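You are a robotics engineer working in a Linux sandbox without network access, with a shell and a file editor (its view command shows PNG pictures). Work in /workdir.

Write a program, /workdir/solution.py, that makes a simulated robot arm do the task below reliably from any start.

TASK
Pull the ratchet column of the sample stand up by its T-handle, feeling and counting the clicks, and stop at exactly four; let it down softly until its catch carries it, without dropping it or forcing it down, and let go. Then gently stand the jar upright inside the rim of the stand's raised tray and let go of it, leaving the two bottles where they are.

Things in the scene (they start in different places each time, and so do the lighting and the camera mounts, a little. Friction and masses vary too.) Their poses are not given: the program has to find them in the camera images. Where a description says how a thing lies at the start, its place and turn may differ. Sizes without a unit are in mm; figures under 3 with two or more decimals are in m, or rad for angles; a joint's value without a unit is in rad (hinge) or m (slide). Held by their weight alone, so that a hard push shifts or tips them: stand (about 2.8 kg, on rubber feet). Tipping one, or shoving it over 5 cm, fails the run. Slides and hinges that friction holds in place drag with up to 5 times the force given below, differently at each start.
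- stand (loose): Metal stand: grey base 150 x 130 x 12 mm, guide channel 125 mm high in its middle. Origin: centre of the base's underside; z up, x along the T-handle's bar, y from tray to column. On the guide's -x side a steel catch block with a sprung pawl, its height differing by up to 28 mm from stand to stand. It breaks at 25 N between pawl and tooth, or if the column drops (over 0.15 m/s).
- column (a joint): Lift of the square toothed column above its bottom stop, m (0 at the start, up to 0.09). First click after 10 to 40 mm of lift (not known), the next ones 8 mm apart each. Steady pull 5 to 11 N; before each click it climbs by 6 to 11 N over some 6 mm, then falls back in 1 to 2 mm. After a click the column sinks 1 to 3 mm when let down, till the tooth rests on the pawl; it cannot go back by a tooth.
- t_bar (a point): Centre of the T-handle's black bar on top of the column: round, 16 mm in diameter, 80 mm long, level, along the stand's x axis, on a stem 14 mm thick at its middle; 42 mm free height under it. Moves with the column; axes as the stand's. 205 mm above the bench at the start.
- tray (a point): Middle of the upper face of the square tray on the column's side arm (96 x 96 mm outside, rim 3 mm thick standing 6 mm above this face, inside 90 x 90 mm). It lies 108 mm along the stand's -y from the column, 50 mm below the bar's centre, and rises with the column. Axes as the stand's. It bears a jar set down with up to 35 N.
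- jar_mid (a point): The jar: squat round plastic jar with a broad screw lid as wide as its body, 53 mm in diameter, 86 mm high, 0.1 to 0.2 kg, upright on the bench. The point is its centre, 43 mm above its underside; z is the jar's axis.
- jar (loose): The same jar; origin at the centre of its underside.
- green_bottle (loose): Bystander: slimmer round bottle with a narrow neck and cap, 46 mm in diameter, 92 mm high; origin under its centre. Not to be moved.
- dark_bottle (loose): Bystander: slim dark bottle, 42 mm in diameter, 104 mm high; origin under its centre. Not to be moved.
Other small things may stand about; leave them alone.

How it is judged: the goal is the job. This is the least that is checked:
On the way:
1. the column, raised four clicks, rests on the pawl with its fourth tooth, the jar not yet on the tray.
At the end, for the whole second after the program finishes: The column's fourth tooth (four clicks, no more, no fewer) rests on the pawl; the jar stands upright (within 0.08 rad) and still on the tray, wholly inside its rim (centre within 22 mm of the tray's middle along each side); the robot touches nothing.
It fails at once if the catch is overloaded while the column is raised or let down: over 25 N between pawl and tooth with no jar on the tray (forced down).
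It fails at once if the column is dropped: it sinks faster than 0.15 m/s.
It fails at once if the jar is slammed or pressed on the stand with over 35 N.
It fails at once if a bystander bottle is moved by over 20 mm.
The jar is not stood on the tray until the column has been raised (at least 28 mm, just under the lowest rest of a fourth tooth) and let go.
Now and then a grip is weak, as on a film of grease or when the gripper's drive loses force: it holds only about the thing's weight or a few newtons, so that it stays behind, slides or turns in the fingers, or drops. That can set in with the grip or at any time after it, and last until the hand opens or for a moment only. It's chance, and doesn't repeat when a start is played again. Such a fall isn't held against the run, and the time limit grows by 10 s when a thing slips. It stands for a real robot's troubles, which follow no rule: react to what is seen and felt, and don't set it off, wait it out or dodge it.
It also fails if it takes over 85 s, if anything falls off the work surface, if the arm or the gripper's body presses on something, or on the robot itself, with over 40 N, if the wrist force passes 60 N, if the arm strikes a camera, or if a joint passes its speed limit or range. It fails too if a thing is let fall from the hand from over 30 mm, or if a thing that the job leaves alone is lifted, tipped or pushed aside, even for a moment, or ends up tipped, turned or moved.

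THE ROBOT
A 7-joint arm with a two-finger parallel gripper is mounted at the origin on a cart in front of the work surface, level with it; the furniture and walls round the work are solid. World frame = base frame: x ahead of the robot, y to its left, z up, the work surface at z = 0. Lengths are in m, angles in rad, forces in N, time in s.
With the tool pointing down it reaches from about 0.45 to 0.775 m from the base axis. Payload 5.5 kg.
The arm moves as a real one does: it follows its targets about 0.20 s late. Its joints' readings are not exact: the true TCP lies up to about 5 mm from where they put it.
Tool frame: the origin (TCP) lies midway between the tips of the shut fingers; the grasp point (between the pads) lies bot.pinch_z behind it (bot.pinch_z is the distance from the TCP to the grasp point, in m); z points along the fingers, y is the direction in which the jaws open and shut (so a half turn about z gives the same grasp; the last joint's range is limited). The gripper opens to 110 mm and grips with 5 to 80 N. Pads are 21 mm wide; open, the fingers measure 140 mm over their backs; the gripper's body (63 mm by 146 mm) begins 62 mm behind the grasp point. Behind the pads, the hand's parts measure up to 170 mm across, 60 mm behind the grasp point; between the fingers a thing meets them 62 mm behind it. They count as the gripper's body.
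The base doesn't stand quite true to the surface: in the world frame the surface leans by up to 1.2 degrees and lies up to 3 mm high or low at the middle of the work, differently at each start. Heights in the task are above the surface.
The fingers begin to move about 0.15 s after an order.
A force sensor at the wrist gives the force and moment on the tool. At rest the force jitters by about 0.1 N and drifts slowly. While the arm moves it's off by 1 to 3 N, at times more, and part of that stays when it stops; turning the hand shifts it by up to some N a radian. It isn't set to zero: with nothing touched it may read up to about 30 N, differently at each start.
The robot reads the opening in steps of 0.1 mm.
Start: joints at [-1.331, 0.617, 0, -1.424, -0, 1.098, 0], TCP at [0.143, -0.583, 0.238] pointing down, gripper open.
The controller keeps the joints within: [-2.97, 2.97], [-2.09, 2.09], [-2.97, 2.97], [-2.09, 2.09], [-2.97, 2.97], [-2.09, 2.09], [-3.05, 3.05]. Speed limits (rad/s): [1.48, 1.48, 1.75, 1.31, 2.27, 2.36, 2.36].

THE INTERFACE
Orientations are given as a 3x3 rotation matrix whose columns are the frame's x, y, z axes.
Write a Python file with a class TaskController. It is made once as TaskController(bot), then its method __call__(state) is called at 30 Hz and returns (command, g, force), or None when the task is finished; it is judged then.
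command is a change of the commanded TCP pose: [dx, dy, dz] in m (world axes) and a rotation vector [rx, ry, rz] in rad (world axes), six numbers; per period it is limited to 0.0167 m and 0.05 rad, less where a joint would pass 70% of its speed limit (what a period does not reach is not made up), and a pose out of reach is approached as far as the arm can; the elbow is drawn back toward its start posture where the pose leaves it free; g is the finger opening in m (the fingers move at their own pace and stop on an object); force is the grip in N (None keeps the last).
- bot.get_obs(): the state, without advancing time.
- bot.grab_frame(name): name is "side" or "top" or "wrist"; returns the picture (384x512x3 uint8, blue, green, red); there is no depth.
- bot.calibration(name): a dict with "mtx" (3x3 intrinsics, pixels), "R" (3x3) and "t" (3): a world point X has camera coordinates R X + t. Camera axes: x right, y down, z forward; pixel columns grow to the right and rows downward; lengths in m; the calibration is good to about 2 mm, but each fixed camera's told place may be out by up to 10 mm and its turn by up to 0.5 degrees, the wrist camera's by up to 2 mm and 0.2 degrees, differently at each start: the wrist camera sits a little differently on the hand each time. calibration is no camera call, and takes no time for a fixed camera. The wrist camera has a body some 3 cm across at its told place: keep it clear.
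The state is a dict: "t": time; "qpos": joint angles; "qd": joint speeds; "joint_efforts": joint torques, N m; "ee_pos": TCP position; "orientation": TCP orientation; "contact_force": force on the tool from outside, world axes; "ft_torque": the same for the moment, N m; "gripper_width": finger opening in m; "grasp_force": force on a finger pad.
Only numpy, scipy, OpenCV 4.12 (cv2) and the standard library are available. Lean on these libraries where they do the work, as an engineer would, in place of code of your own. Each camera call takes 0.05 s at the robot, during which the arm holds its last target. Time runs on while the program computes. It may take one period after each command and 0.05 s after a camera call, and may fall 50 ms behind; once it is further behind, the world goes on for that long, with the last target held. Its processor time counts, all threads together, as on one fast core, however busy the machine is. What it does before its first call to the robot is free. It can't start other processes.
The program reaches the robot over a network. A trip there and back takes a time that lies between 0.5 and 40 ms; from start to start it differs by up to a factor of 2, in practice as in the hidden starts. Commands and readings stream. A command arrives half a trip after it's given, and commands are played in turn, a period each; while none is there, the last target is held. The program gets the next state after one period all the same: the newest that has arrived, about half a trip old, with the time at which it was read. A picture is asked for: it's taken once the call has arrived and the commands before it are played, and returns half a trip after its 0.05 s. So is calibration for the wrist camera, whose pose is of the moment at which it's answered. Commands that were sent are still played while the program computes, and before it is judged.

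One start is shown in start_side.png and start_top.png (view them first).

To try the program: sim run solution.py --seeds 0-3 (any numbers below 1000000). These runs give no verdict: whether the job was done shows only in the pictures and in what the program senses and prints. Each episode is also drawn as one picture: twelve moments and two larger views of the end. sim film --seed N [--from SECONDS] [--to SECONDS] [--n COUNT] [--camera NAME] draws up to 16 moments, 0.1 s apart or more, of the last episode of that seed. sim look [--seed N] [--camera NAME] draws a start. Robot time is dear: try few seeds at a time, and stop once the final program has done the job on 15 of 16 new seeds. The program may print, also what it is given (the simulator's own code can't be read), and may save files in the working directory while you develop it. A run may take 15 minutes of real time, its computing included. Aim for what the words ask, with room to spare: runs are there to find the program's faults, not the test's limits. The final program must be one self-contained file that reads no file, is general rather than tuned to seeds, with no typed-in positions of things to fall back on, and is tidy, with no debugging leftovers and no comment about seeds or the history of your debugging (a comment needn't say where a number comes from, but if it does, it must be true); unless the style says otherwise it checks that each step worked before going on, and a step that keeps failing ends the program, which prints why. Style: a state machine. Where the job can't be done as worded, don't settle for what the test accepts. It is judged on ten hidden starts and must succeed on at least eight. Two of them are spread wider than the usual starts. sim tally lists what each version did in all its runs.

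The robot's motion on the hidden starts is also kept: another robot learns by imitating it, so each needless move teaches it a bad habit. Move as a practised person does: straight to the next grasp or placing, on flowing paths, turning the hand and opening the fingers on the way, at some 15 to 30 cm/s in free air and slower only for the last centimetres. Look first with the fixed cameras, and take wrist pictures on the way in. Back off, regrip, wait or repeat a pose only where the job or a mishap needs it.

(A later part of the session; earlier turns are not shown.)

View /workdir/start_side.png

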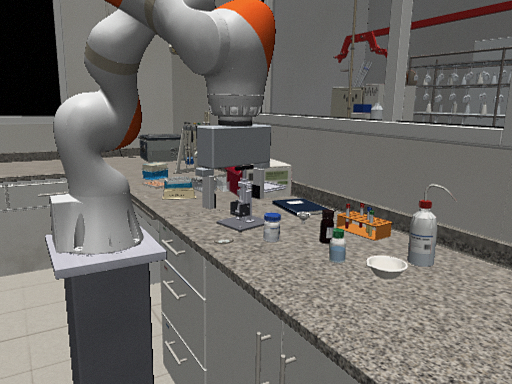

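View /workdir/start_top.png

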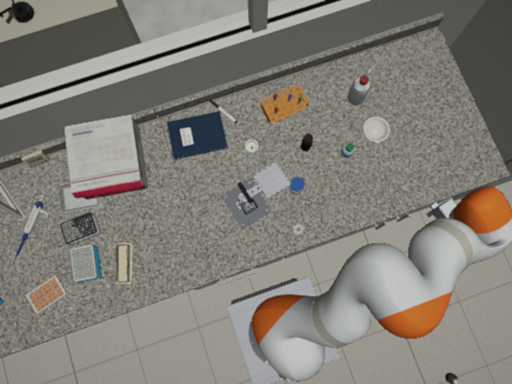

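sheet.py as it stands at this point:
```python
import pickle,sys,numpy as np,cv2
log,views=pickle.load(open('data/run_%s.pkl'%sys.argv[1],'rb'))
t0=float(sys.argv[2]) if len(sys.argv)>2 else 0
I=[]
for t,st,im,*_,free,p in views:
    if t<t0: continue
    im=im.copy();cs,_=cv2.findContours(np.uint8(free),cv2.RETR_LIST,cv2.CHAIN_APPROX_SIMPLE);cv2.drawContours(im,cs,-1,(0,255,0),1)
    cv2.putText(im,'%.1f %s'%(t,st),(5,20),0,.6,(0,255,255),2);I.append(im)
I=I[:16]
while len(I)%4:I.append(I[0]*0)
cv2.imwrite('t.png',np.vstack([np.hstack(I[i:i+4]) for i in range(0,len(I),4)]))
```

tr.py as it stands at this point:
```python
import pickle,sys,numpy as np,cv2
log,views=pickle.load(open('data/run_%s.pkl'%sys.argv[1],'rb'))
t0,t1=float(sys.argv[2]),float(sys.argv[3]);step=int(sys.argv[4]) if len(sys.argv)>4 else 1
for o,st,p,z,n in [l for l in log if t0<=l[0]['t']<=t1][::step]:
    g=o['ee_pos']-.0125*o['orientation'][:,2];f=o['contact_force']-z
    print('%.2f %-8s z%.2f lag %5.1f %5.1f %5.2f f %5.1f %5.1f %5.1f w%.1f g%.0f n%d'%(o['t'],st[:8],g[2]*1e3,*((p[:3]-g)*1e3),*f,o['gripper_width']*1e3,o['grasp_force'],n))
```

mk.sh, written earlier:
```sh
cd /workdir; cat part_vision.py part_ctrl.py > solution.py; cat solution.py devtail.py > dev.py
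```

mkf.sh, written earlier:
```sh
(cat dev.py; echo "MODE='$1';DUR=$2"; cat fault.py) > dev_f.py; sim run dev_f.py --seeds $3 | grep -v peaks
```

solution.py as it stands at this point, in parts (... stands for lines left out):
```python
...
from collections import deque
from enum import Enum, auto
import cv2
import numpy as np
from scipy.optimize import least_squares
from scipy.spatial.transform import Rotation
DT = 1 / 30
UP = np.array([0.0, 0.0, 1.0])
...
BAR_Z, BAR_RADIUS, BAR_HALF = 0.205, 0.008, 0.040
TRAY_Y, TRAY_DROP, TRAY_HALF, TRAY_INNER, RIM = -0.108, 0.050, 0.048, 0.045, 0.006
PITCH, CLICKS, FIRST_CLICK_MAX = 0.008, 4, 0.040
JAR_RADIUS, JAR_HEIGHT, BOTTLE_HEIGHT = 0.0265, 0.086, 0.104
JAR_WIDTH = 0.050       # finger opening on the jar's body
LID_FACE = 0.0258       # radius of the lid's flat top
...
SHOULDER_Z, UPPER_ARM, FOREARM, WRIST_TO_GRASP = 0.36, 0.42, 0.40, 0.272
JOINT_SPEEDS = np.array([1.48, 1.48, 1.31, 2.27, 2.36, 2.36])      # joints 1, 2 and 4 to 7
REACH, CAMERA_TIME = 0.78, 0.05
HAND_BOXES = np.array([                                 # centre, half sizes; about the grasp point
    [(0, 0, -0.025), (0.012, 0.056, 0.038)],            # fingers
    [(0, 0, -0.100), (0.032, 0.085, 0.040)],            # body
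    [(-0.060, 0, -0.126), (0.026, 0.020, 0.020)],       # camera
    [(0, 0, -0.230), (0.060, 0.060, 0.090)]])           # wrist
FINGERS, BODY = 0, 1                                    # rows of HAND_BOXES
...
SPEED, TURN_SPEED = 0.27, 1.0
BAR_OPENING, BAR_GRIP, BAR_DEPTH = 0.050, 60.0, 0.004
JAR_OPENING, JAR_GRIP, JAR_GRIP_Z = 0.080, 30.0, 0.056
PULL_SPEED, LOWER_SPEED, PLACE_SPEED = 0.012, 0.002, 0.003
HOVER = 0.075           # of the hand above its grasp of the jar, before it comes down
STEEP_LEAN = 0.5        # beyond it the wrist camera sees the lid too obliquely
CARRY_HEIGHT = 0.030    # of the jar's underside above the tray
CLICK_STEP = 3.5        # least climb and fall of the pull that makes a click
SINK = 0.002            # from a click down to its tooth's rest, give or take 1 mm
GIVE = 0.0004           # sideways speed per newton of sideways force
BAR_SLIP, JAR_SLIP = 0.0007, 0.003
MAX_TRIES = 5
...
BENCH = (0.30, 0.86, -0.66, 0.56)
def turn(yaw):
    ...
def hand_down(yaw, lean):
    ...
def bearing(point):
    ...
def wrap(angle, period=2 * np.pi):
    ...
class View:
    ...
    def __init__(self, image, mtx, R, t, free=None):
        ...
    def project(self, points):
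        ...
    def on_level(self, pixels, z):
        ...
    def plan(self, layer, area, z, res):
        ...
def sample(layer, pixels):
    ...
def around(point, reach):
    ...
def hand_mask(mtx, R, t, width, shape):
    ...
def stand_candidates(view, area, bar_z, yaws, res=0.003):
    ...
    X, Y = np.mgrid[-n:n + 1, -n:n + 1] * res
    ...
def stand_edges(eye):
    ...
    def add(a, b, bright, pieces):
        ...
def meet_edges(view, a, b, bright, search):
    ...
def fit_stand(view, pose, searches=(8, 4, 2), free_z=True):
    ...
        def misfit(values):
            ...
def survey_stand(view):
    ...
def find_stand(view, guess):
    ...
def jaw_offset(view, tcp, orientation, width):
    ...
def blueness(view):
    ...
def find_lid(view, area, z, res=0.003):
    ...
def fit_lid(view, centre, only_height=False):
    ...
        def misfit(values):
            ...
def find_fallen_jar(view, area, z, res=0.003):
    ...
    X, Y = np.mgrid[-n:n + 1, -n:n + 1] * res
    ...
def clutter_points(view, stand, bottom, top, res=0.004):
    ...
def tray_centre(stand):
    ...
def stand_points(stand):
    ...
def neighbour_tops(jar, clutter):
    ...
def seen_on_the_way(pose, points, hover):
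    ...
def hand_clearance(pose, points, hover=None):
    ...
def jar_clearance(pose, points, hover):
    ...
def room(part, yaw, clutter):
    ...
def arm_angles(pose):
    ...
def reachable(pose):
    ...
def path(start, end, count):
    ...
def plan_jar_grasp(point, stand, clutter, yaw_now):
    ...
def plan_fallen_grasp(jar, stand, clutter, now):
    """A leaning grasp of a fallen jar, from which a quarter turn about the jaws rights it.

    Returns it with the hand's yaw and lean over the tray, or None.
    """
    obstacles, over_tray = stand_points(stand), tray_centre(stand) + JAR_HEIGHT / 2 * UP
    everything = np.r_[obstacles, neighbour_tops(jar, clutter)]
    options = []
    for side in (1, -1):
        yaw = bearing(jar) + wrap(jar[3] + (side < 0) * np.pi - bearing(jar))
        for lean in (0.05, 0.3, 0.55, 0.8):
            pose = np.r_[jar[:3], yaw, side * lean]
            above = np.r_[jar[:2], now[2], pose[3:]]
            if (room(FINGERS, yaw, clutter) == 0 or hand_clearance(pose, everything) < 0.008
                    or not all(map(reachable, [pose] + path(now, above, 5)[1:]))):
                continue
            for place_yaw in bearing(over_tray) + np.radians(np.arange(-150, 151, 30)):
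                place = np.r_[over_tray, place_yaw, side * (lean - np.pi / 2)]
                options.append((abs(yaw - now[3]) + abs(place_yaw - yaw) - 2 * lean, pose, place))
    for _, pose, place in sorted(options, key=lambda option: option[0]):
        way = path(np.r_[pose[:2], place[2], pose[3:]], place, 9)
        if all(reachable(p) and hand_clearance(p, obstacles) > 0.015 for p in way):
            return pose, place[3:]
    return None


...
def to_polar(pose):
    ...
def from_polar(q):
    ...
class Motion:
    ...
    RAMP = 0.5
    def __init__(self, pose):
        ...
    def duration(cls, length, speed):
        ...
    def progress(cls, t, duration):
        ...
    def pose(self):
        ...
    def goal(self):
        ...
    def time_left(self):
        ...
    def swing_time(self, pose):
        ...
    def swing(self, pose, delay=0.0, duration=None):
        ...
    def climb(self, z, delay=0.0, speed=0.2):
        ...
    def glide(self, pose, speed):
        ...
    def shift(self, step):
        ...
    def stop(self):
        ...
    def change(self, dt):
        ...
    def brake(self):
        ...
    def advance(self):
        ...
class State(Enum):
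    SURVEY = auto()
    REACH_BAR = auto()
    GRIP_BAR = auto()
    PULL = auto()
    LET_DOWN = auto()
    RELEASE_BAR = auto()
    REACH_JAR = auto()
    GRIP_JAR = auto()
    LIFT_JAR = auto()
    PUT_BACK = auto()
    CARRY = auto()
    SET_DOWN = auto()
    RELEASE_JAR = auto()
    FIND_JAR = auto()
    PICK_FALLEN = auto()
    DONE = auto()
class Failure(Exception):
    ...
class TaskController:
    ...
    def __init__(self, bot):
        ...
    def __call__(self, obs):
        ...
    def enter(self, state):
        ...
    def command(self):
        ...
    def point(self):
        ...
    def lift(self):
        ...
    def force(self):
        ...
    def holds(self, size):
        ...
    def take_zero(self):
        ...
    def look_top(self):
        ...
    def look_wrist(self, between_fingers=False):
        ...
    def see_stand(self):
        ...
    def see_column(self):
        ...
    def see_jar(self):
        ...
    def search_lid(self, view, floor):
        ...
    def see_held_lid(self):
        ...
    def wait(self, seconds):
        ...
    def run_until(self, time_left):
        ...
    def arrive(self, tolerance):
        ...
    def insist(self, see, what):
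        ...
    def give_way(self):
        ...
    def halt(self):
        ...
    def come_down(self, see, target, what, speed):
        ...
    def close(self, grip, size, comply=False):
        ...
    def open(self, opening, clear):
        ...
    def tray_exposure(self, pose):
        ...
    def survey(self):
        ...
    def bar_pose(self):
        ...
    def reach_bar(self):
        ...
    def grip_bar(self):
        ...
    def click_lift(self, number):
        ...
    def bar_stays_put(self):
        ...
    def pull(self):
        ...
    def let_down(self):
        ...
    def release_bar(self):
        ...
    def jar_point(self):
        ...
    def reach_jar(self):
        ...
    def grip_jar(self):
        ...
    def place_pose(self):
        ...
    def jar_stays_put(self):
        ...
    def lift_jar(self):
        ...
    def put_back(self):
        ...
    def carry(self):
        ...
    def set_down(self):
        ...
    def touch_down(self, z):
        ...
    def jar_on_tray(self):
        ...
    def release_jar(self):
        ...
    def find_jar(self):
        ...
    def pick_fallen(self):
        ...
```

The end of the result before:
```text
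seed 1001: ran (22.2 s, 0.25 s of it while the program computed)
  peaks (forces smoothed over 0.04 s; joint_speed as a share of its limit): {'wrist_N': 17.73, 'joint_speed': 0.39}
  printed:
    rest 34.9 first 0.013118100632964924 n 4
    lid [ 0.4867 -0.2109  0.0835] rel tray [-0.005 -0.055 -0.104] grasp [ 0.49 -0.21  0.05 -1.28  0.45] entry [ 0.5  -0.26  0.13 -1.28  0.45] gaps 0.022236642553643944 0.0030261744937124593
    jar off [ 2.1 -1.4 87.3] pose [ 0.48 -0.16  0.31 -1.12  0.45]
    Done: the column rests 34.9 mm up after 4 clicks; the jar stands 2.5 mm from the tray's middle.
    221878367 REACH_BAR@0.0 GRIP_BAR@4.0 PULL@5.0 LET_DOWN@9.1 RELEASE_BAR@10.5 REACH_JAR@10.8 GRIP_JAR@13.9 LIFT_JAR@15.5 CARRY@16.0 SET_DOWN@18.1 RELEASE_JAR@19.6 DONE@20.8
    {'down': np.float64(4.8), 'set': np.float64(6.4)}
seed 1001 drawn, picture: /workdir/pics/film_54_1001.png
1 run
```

```bash
cd /workdir; python3 sheet.py 221878367; python3 -c "
import pickle,cv2,numpy as np
log,V=pickle.load(open('data/run_221878367.pkl','rb'))
I=[v[2] for v in V if v[1] in('REACH_BAR','GRIP_JAR','LIFT_JAR','SET_DOWN','RELEASE_JAR','RELEASE_BAR')][:8]
cv2.imwrite('t.png',np.vstack([np.hstack(I[:4]),np.hstack(I[4:])]))"; python3 tr.py 221878367 13.2 18.2 4; sim film --seed 1001 --from 12.5 --to 18.5 --n 12 --camera top
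```

View /workdir/t.png

View /workdir/pics/film_54_1001.png

```text
13.22 REACH_JA z278.74 lag   0.2  -5.1 -22.87 f   0.4  -0.6   1.2 w80.0 g0 n4
13.35 REACH_JA z268.31 lag  -0.0  -1.3 -37.88 f   0.1  -0.7   1.7 w80.0 g0 n4
13.48 REACH_JA z249.23 lag  -0.2  -0.2 -45.47 f  -0.7  -1.2   1.3 w80.0 g0 n4
13.62 REACH_JA z224.92 lag  -0.3   0.1 -47.83 f   0.7   0.4   0.5 w80.0 g0 n4
13.75 REACH_JA z198.97 lag  -0.3   0.2 -46.80 f   0.0  -0.1   1.0 w80.0 g0 n4
13.88 REACH_JA z173.03 lag  -0.3   0.2 -37.65 f   0.0  -1.1  -0.9 w80.0 g0 n4
14.02 GRIP_JAR z151.00 lag  -0.3   0.7 -22.82 f   0.2   0.8  -1.1 w80.0 g0 n4
14.15 GRIP_JAR z136.61 lag  -0.9   3.7 -13.99 f   1.4   0.4  -1.3 w80.0 g0 n4
14.28 GRIP_JAR z128.36 lag  -2.3   9.2 -16.46 f   0.1  -0.5   0.5 w80.0 g0 n4
14.42 GRIP_JAR z120.02 lag  -3.9  14.1 -22.19 f   0.6  -0.5   1.6 w80.0 g0 n4
14.55 GRIP_JAR z108.49 lag  -4.8  16.1 -25.09 f  -0.8  -1.6   0.2 w80.0 g0 n4
14.68 GRIP_JAR z94.96 lag  -5.1  16.4 -25.55 f  -0.8   0.8  -1.5 w80.0 g0 n4
14.82 GRIP_JAR z80.88 lag  -4.6  13.9 -21.94 f   0.2   0.5   0.4 w80.0 g0 n4
14.95 GRIP_JAR z68.18 lag  -3.0   8.9 -14.01 f  -0.5  -0.3  -1.0 w80.0 g0 n4
15.08 GRIP_JAR z59.43 lag  -1.3   3.8 -5.95 f   0.4   1.7  -1.2 w80.0 g0 n4
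15.22 GRIP_JAR z55.30 lag  -0.4   1.1 -1.83 f   0.3   0.7  -0.4 w80.0 g0 n4
15.35 GRIP_JAR z53.95 lag  -0.1   0.3 -0.48 f   0.2   0.5  -0.0 w65.7 g0 n4
15.48 GRIP_JAR z53.65 lag  -0.1   0.1 -0.18 f   0.1  -0.4   2.8 w48.1 g31 n4
15.68 LIFT_JAR z53.63 lag   0.1  -0.6  0.85 f   0.2  -0.2   4.5 w48.1 g32 n4
15.82 LIFT_JAR z53.84 lag   1.5  -4.3  6.85 f   0.4   0.3  -1.1 w48.1 g31 n4
15.95 LIFT_JAR z56.54 lag   3.7 -10.9 17.33 f   0.0   0.0  -1.3 w48.1 g32 n4
16.16 CARRY    z70.38 lag   4.0 -13.1 20.81 f   0.5  -0.9  -1.0 w48.1 g32 n4
16.29 CARRY    z80.38 lag   5.2 -18.0 28.09 f   0.9   0.9  -0.5 w48.1 g31 n4
16.43 CARRY    z95.03 lag   4.5 -17.1 26.93 f   0.9   0.5  -0.7 w48.1 g31 n4
16.56 CARRY    z110.14 lag   2.8 -11.3 24.40 f  -0.7  -1.5  -1.9 w48.1 g32 n4
16.69 CARRY    z123.53 lag   1.1  -4.9 29.86 f   1.9   0.5  -2.0 w48.1 g32 n4
16.82 CARRY    z138.68 lag   0.3  -1.5 41.85 f  -0.0   0.1  -3.6 w48.1 g31 n4
16.96 CARRY    z159.95 lag  -0.0  -0.4 49.92 f   0.5  -0.7  -2.0 w48.1 g31 n4
17.09 CARRY    z186.49 lag  -0.3   0.1 52.11 f   0.8   1.1  -0.2 w48.1 g31 n4
17.23 CARRY    z214.87 lag  -0.4   0.2 45.97 f  -1.2   0.4  -0.4 w48.1 g31 n4
17.36 CARRY    z241.15 lag  -0.5   0.4 30.45 f   0.0   0.9  -0.7 w48.1 g31 n4
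17.49 CARRY    z259.96 lag  -1.2   7.0 13.51 f  -0.1  -0.9  -0.9 w48.1 g31 n4
17.62 CARRY    z269.19 lag  -3.8  25.0  4.27 f   0.0  -1.0  -0.2 w48.1 g31 n4
17.76 CARRY    z272.24 lag  -8.3  44.0  1.23 f   0.2  -2.7   0.4 w48.1 g31 n4
17.89 CARRY    z273.13 lag -11.9  49.1  0.34 f  -1.0  -1.5  -0.9 w48.1 g31 n4
18.02 CARRY    z273.44 lag -10.9  36.9  0.03 f  -0.4   2.1   0.0 w48.1 g32 n4
picture: /workdir/pics/part_1_1001.png
```

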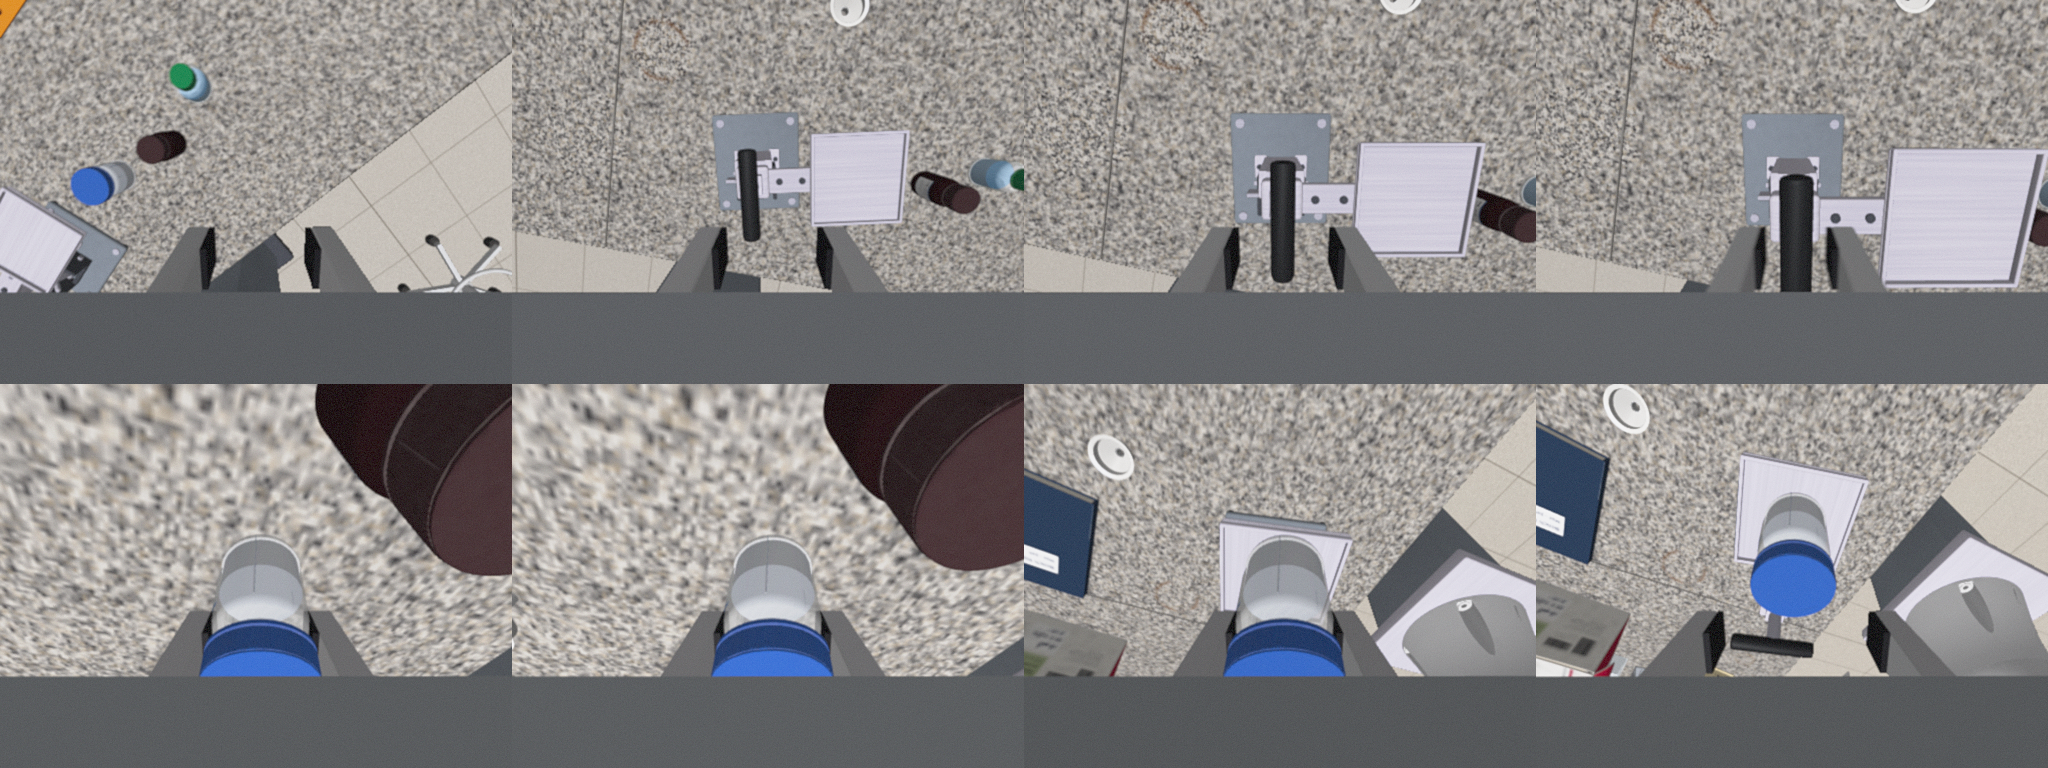

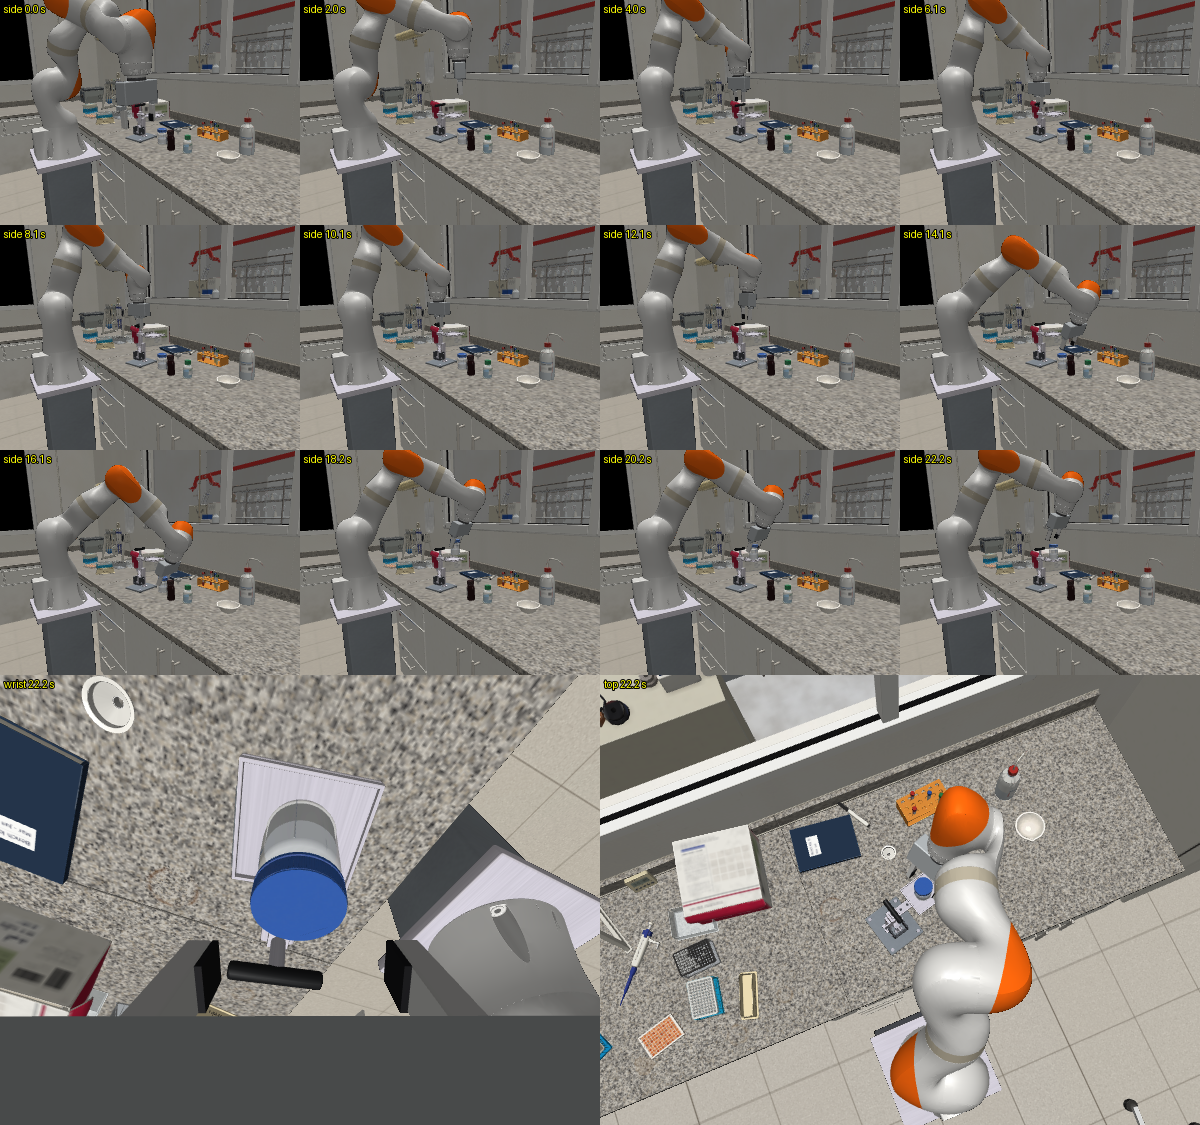

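```bash
cd /workdir; cat > t12.py <<'E'
from solution import *
import time
for sx,sy,yaw,lift in((.45,-.06,.25,.03),(.62,-.02,-.3,.03),(.68,-.05,.4,.06),(.44,.0,-.4,.06)):
    st=np.array([sx,sy,.205+lift,yaw]);print(st);T=0
    for v in(-.02,-.035,-.05,-.07,-.09,-.12):
        row=[]
        for u in(-.09,-.06,-.03,0,.03,.06,.09):
            p=tray_centre(st)+turn(yaw)@(u,v,0);p[2]=.056;t=time.process_time()
            r=plan_jar_grasp(p,st,np.zeros((0,2)),yaw);T=max(T,time.process_time()-t)
            row.append('     none     ' if r is None else '%5.2f/%2.0f g%2.0f  '%(r[0][4],1e3*np.hypot(*(r[1]-r[0])[:2]),1e3*min(hand_clearance(r[0],stand_points(st),r[1][:3]),jar_clearance(r[0],stand_points(st),r[1][:3]))))
        print(v,''.join(row))
    print('t',T)
E
python3 t12.py; sim run dev.py --seeds 195 | grep -v drawn; sh mkf.sh E .7 7; sed -i 's/(.0018 if MODE in .BF. else .003)/(.0018 if MODE in "BF" else .007)/' fault.py; sh mkf.sh D .5 3
```

```text
[ 0.45  -0.06   0.235  0.25 ]
-0.02  0.45/50 g27   0.65/50 g29   0.85/80 g26   0.85/80 g26   0.65/80 g26   0.45/50 g29   0.45/50 g54  
-0.035  0.45/50 g26   0.45/50 g26   0.65/80 g29   0.65/80 g28   0.65/80 g27   0.45/50 g29   0.45/50 g54  
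-0.05  0.45/50 g26   0.45/50 g25   0.45/50 g25   0.45/50 g24   0.45/50 g24   0.45/50 g30   0.45/50 g54  
-0.07  0.45/50 g25   0.45/50 g32   0.45/50 g31   0.45/50 g26   0.45/50 g26   0.45/50 g28   0.25/ 0 g21  
-0.09  0.25/ 0 g32   0.45/50 g29   0.45/50 g26   0.45/50 g25   0.45/50 g26   0.45/50 g28   0.25/ 0 g31  
-0.12  0.00/ 0 g26  -0.25/ 0 g26   0.25/ 0 g36   0.25/ 0 g27   0.25/ 0 g30   0.25/ 0 g31   0.00/ 0 g26  
t 0.10317144000000011
[ 0.62  -0.02   0.235 -0.3  ]
-0.02  0.45/50 g25   0.65/80 g25   0.85/80 g26   0.85/80 g26   0.85/80 g25   0.65/80 g25   0.45/50 g24  
-0.035  0.45/50 g27   0.45/50 g24   0.65/80 g29   0.65/80 g29   0.65/80 g25   0.45/50 g24   0.45/50 g29  
-0.05  0.45/50 g28   0.45/50 g26   0.45/50 g24   0.45/50 g24   0.45/50 g25   0.45/50 g29   0.45/50 g38  
-0.07  0.45/50 g31   0.45/50 g31   0.45/50 g31   0.45/50 g26   0.45/50 g26   0.45/50 g38   0.25/ 0 g21  
-0.09  0.25/ 0 g29   0.45/50 g27   0.45/50 g27   0.45/50 g26   0.45/50 g27   0.45/50 g50   0.25/ 0 g29  
-0.12  0.00/ 0 g26  -0.25/ 0 g26   0.25/ 0 g25   0.25/ 0 g31   0.25/ 0 g34   0.25/ 0 g27   0.00/ 0 g26  
t 0.10742997099999974
[ 0.68  -0.05   0.265  0.4  ]
-0.02 -0.65/50 g44   0.65/50 g28   0.85/80 g25   0.85/80 g10       none          none          none     
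-0.035 -0.65/50 g44   0.65/50 g27   0.85/80 g32   0.85/80 g17       none          none          none     
-0.05 -0.65/50 g43   0.65/50 g32   0.65/80 g29   0.85/80 g28  -0.85/80 g 8       none          none     
-0.07 -0.45/50 g25   0.45/50 g33   0.65/50 g35  -0.85/80 g27  -0.85/80 g10  -0.85/80 g13       none     
-0.09  0.25/ 0 g29  -0.65/50 g29   0.45/50 g27  -0.65/50 g25  -0.85/80 g27  -0.85/80 g29  -0.85/80 g 9  
-0.12 -0.25/ 0 g26  -0.25/ 0 g24  -0.45/50 g27  -0.45/50 g24  -0.65/50 g33  -0.65/80 g23  -0.85/80 g33  
t 0.14737387599999963
[ 0.44   0.     0.265 -0.4  ]
-0.02  0.85/80 g15   0.85/80 g25   0.85/80 g25   0.85/80 g26   0.85/80 g25   0.65/50 g36   0.45/50 g47  
-0.035  0.85/80 g33   0.85/80 g34   0.85/80 g35   0.65/80 g24   0.65/80 g25   0.65/50 g35   0.45/50 g46  
-0.05  0.85/80 g26   0.65/80 g29   0.65/50 g26   0.65/50 g25   0.65/50 g25   0.65/50 g35   0.45/50 g48  
-0.07  0.65/50 g26   0.65/50 g25   0.65/50 g35   0.45/50 g29   0.45/50 g27   0.45/50 g27   0.25/ 0 g21  
-0.09  0.65/50 g25   0.45/50 g23   0.45/50 g33   0.45/50 g34   0.45/50 g31   0.45/50 g29   0.25/ 0 g28  
-0.12  0.45/50 g31   0.45/ 0 g27   0.25/ 0 g26   0.25/ 0 g29   0.25/ 0 g29   0.25/ 0 g31   0.00/ 0 g23  
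t 0.12499036799999885
seed 195: ran (24.02 s, 0.2 s of it while the program computed)
  peaks (forces smoothed over 0.04 s; joint_speed as a share of its limit): {'wrist_N': 19.2, 'joint_speed': 0.29}
  printed:
    rest 49.9 first 0.028041422874586636 n 4
    lid [ 0.5215 -0.1874  0.0864] rel tray [-0.002 -0.106 -0.12 ] grasp [ 0.52 -0.19  0.06 -1.57  0.25] entry [ 0.52 -0.19  0.13 -1.57  0.25] gaps 0.027945161956259883 0.03806765319650466
    jar off [ 2.1  0.6 87.6] pose [ 0.54 -0.08  0.33 -1.37  0.25]
    Done: the column rests 49.9 mm up after 4 clicks; the jar stands 2.2 mm from the tray's middle.
    221961404 REACH_BAR@0.0 GRIP_BAR@4.4 PULL@5.4 LET_DOWN@11.1 RELEASE_BAR@12.6 REACH_JAR@12.8 GRIP_JAR@16.1 LIFT_JAR@17.0 CARRY@17.5 SET_DOWN@19.3 RELEASE_JAR@21.4 DONE@22.6
    {'down': np.float64(4.2), 'set': np.float64(5.9)}
1 run
seed 7: ran (23.61 s, 0.55 s of it while the program computed)
  printed:
    rest 41.9 first 0.01958740111854068 n 4
    lid [ 0.5897 -0.2029  0.0865] rel tray [ 0.11  -0.222 -0.114] grasp [ 0.59 -0.2   0.06 -0.16  0.  ] entry [ 0.59 -0.2   0.13 -0.16  0.  ] gaps 0.09387446665058317 0.023256483792188264
    fault at 17.6083
    The jar has fallen over; picking it up.
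    Stopped in PICK_FALLEN: the fallen jar cannot be reached without touching its neighbours
    222000501 REACH_BAR@0.0 GRIP_BAR@4.8 PULL@5.8 LET_DOWN@10.7 RELEASE_BAR@12.3 REACH_JAR@12.5 GRIP_JAR@15.4 LIFT_JAR@16.4 CARRY@16.9 FIND_JAR@18.3 PICK_FALLEN@19.9
    {'down': np.float64(4.4)}
seed 7 drawn, picture: /workdir/pics/film_56_7.png
1 run
seed 3: ran (26.97 s, 0.14 s of it while the program computed)
  printed:
    rest 37.1 first 0.013728499709689063 n 4
    lid [ 0.5381 -0.2064  0.0839] rel tray [ 0.04  -0.239 -0.105] grasp [ 0.54 -0.21  0.05  0.16  0.  ] entry [ 0.54 -0.21  0.13  0.16  0.  ] gaps 0.10463007779626755 0.02361070366917492
    fault at 15.475
    The jar slips; gripping it again.
    lid [ 0.5377 -0.2064  0.0838] rel tray [ 0.039 -0.239 -0.105] grasp [ 0.54 -0.21  0.05  0.16  0.  ] entry [ 0.54 -0.21  0.13  0.16  0.  ] gaps 0.10456450863830118 0.023598492267607907
    jar off [-0.   0.4 86.5] pose [0.48 0.03 0.32 0.59 0.  ]
    Done: the column rests 37.1 mm up after 4 clicks; the jar stands 0.4 mm from the tray's middle.
    222043762 REACH_BAR@0.0 GRIP_BAR@4.7 PULL@5.7 LET_DOWN@9.9 RELEASE_BAR@11.4 REACH_JAR@11.6 GRIP_JAR@14.5 LIFT_JAR@15.5 PUT_BACK@16.0 FIND_JAR@17.5 REACH_JAR@18.5 GRIP_JAR@19.4 LIFT_JAR@20.4 CARRY@20.9 SET_DOWN@22.6 RELEASE_JAR@24.4 DONE@25.6
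    {'down': np.float64(4.2), 'set': np.float64(6.9)}
seed 3 drawn, picture: /workdir/pics/film_57_3.png
1 run
```

```bash
cd /workdir; cat > t13.py <<'E'
from solution import *
import pickle
np.set_printoptions(suppress=True,precision=3)
log,V=pickle.load(open('data/run_222000501.pkl','rb'))
t,st,im,mtx,R,tt,free,p=V[-1];v=View(im,mtx,R,tt,np.float32(free))
top=V[1];stand=survey_stand(View(*top[2:6]));stand[2]+=.042
j=find_fallen_jar(v,around(p,.2),.0265,.002);h=turn(j[3])@(.03,0,0);cl=clutter_points(v,stand,j[:3]-h,j[:3]+h)+h[:2];print(j,log[-1][2])
for side in(1,-1):
    yaw=bearing(j)+wrap(j[3]+(side<0)*np.pi-bearing(j))
    for lean in(.05,.3,.55,.8):
        pose=np.r_[j[:3],yaw,side*lean];print(pose,room(0,yaw,cl),hand_clearance(pose,neighbour_tops(j,cl)),hand_clearance(pose,stand_points(stand)),reachable(pose),arm_angles(pose))
for x in v.project(np.c_[cl+j[:2],np.full(len(cl),.06)]): cv2.circle(im,np.int32(x),0,(0,255,0))
cv2.imwrite('t.png',cv2.resize(im,None,fx=2,fy=2))
E
python3 t13.py
```

View /workdir/t.png

```text
[ 0.615 -0.176  0.026 -1.257] [ 0.575 -0.17   0.32  -0.288  0.   ]
[ 0.615 -0.176  0.026 -1.257  0.05 ] 0.0027649346774046494 0.0 0.11514028004084592 True [-0.297  1.03   1.31   0.055  0.831  0.922]
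[ 0.615 -0.176  0.026 -1.257  0.3  ] 0.0027649346774046494 0.00022540914949882584 0.1518184870943191 True [-0.376  1.126  1.134  0.26   1.09   0.736]
[ 0.615 -0.176  0.026 -1.257  0.55 ] 0.0027649346774046494 0.004457594710210036 0.15074069612055838 True [-0.442  1.264  0.914  0.398  1.377  0.655]
[ 0.615 -0.176  0.026 -1.257  0.8  ] 0.0027649346774046494 0.0035484744443894985 0.15013416012102 True [-0.492  1.449  0.632  0.523  1.683  0.654]
[ 0.615 -0.176  0.026  1.885 -0.05 ] 0.0027649346774046802 0.0 0.08726650262460858 True [-0.297  1.03   1.31   0.055  0.831 -2.219]
[ 0.615 -0.176  0.026  1.885 -0.3  ] 0.0027649346774046802 0.00022540914949886748 0.11710245538575359 True [-0.376  1.126  1.134  0.26   1.09  -2.406]
[ 0.615 -0.176  0.026  1.885 -0.55 ] 0.0027649346774046802 0.004457594710210041 0.14987127950747703 True [-0.442  1.264  0.914  0.398  1.377 -2.487]
[ 0.615 -0.176  0.026  1.885 -0.8  ] 0.0027649346774046802 0.0035484744443895194 0.15013416012102 True [-0.492  1.449  0.632  0.523  1.683 -2.488]
```

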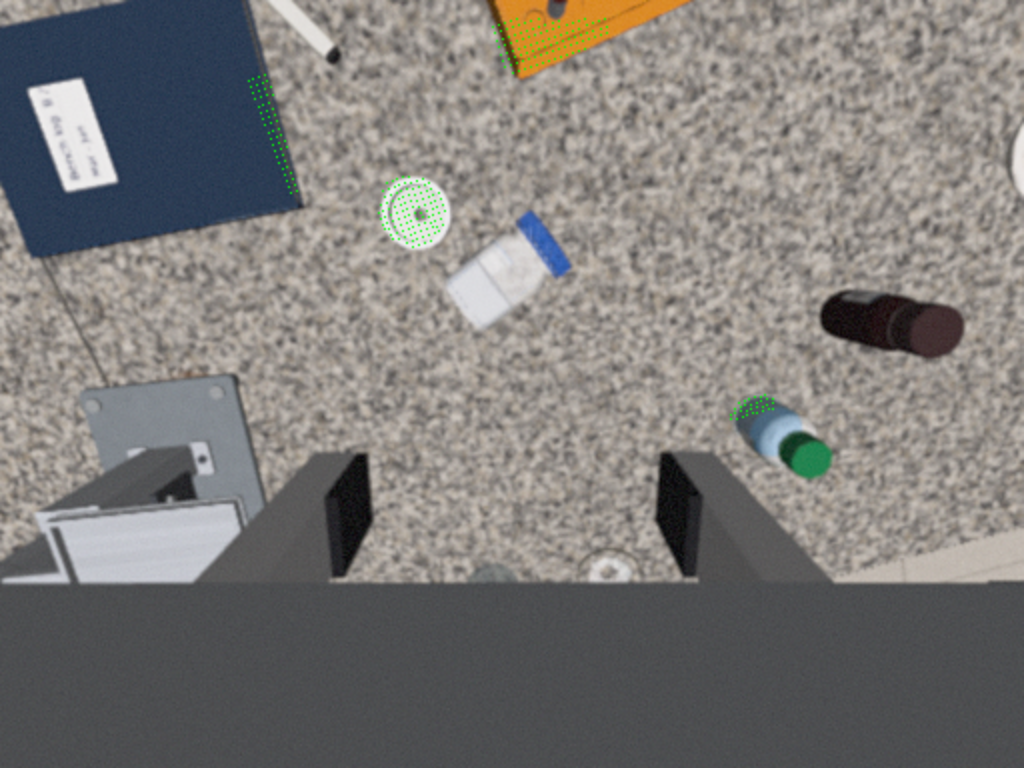

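```bash
cd /workdir; sed -i 's/hand_clearance(pose, everything) < 0.008/hand_clearance(pose, everything) < 0.002/' part_ctrl.py; sh mk.sh; sh mkf.sh E .7 7; sim run solution.py --seeds 2000-2007 | grep -v printed
```

```text
seed 7: ran (26.51 s, 0.97 s of it while the program computed)
  printed:
    rest 41.9 first 0.019613802695970572 n 4
    lid [ 0.5897 -0.2029  0.0865] rel tray [ 0.11  -0.222 -0.113] grasp [ 0.59 -0.2   0.06 -0.16  0.  ] entry [ 0.59 -0.2   0.13 -0.16  0.  ] gaps 0.09387558650081042 0.023301449883885102
    fault at 17.6333
    The jar has fallen over; picking it up.
    The jar has fallen over; picking it up.
    Stopped in PICK_FALLEN: the fallen jar cannot be reached without touching its neighbours
    222100377 REACH_BAR@0.0 GRIP_BAR@4.8 PULL@5.8 LET_DOWN@10.8 RELEASE_BAR@12.3 REACH_JAR@12.5 GRIP_JAR@15.4 LIFT_JAR@16.4 CARRY@16.9 FIND_JAR@18.4 PICK_FALLEN@19.9 FIND_JAR@21.2 PICK_FALLEN@22.3
    {'down': np.float64(4.1)}
seed 7 drawn, picture: /workdir/pics/film_58_7.png
1 run
seed 2000: ran (25.17 s, 0.18 s of it while the program computed)
  peaks (forces smoothed over 0.04 s; joint_speed as a share of its limit): {'wrist_N': 16.99, 'joint_speed': 0.4}
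    Done: the column rests 52.6 mm up after 4 clicks; the jar stands 0.7 mm from the tray's middle.
seed 2001: ran (24.32 s, 0.18 s of it while the program computed)
  peaks (forces smoothed over 0.04 s; joint_speed as a share of its limit): {'wrist_N': 18.11, 'joint_speed': 0.44}
    Done: the column rests 46.0 mm up after 4 clicks; the jar stands 0.6 mm from the tray's middle.
seed 2002: ran (25.84 s, 0.16 s of it while the program computed)
  peaks (forces smoothed over 0.04 s; joint_speed as a share of its limit): {'wrist_N': 16.95, 'joint_speed': 0.29}
    Done: the column rests 53.1 mm up after 4 clicks; the jar stands 0.1 mm from the tray's middle.
seed 2003: ran (30.86 s, 0.11 s of it while the program computed)
  peaks (forces smoothed over 0.04 s; joint_speed as a share of its limit): {'wrist_N': 16.73, 'joint_speed': 0.42}
    The jar slips; gripping it again.
    Done: the column rests 62.1 mm up after 4 clicks; the jar stands 0.8 mm from the tray's middle.
seed 2004: ran (23.34 s, 0.13 s of it while the program computed)
  peaks (forces smoothed over 0.04 s; joint_speed as a share of its limit): {'wrist_N': 18.05, 'joint_speed': 0.28}
    Done: the column rests 48.7 mm up after 4 clicks; the jar stands 0.3 mm from the tray's middle.
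seed 2005: ran (24.02 s, 0.13 s of it while the program computed)
  peaks (forces smoothed over 0.04 s; joint_speed as a share of its limit): {'wrist_N': 18.33, 'joint_speed': 0.29}
    Done: the column rests 34.3 mm up after 4 clicks; the jar stands 0.4 mm from the tray's middle.
seed 2006: ran (22.96 s, 0.13 s of it while the program computed)
  peaks (forces smoothed over 0.04 s; joint_speed as a share of its limit): {'wrist_N': 15.91, 'joint_speed': 0.33}
    Done: the column rests 42.4 mm up after 4 clicks; the jar stands 0.4 mm from the tray's middle.
seed 2007: ran (22.92 s, 0.14 s of it while the program computed)
  peaks (forces smoothed over 0.04 s; joint_speed as a share of its limit): {'wrist_N': 16.12, 'joint_speed': 0.55}
    Done: the column rests 41.8 mm up after 4 clicks; the jar stands 1.3 mm from the tray's middle.
seed 2000 drawn, picture: /workdir/pics/film_66_2000.png
seed 2001 drawn, picture: /workdir/pics/film_66_2001.png
seed 2002 drawn, picture: /workdir/pics/film_66_2002.png
seed 2003 drawn, picture: /workdir/pics/film_66_2003.png
seed 2004 drawn, picture: /workdir/pics/film_66_2004.png
seed 2005 drawn, picture: /workdir/pics/film_66_2005.png
seed 2006 drawn, picture: /workdir/pics/film_66_2006.png
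seed 2007 drawn, picture: /workdir/pics/film_66_2007.png
8 run
```

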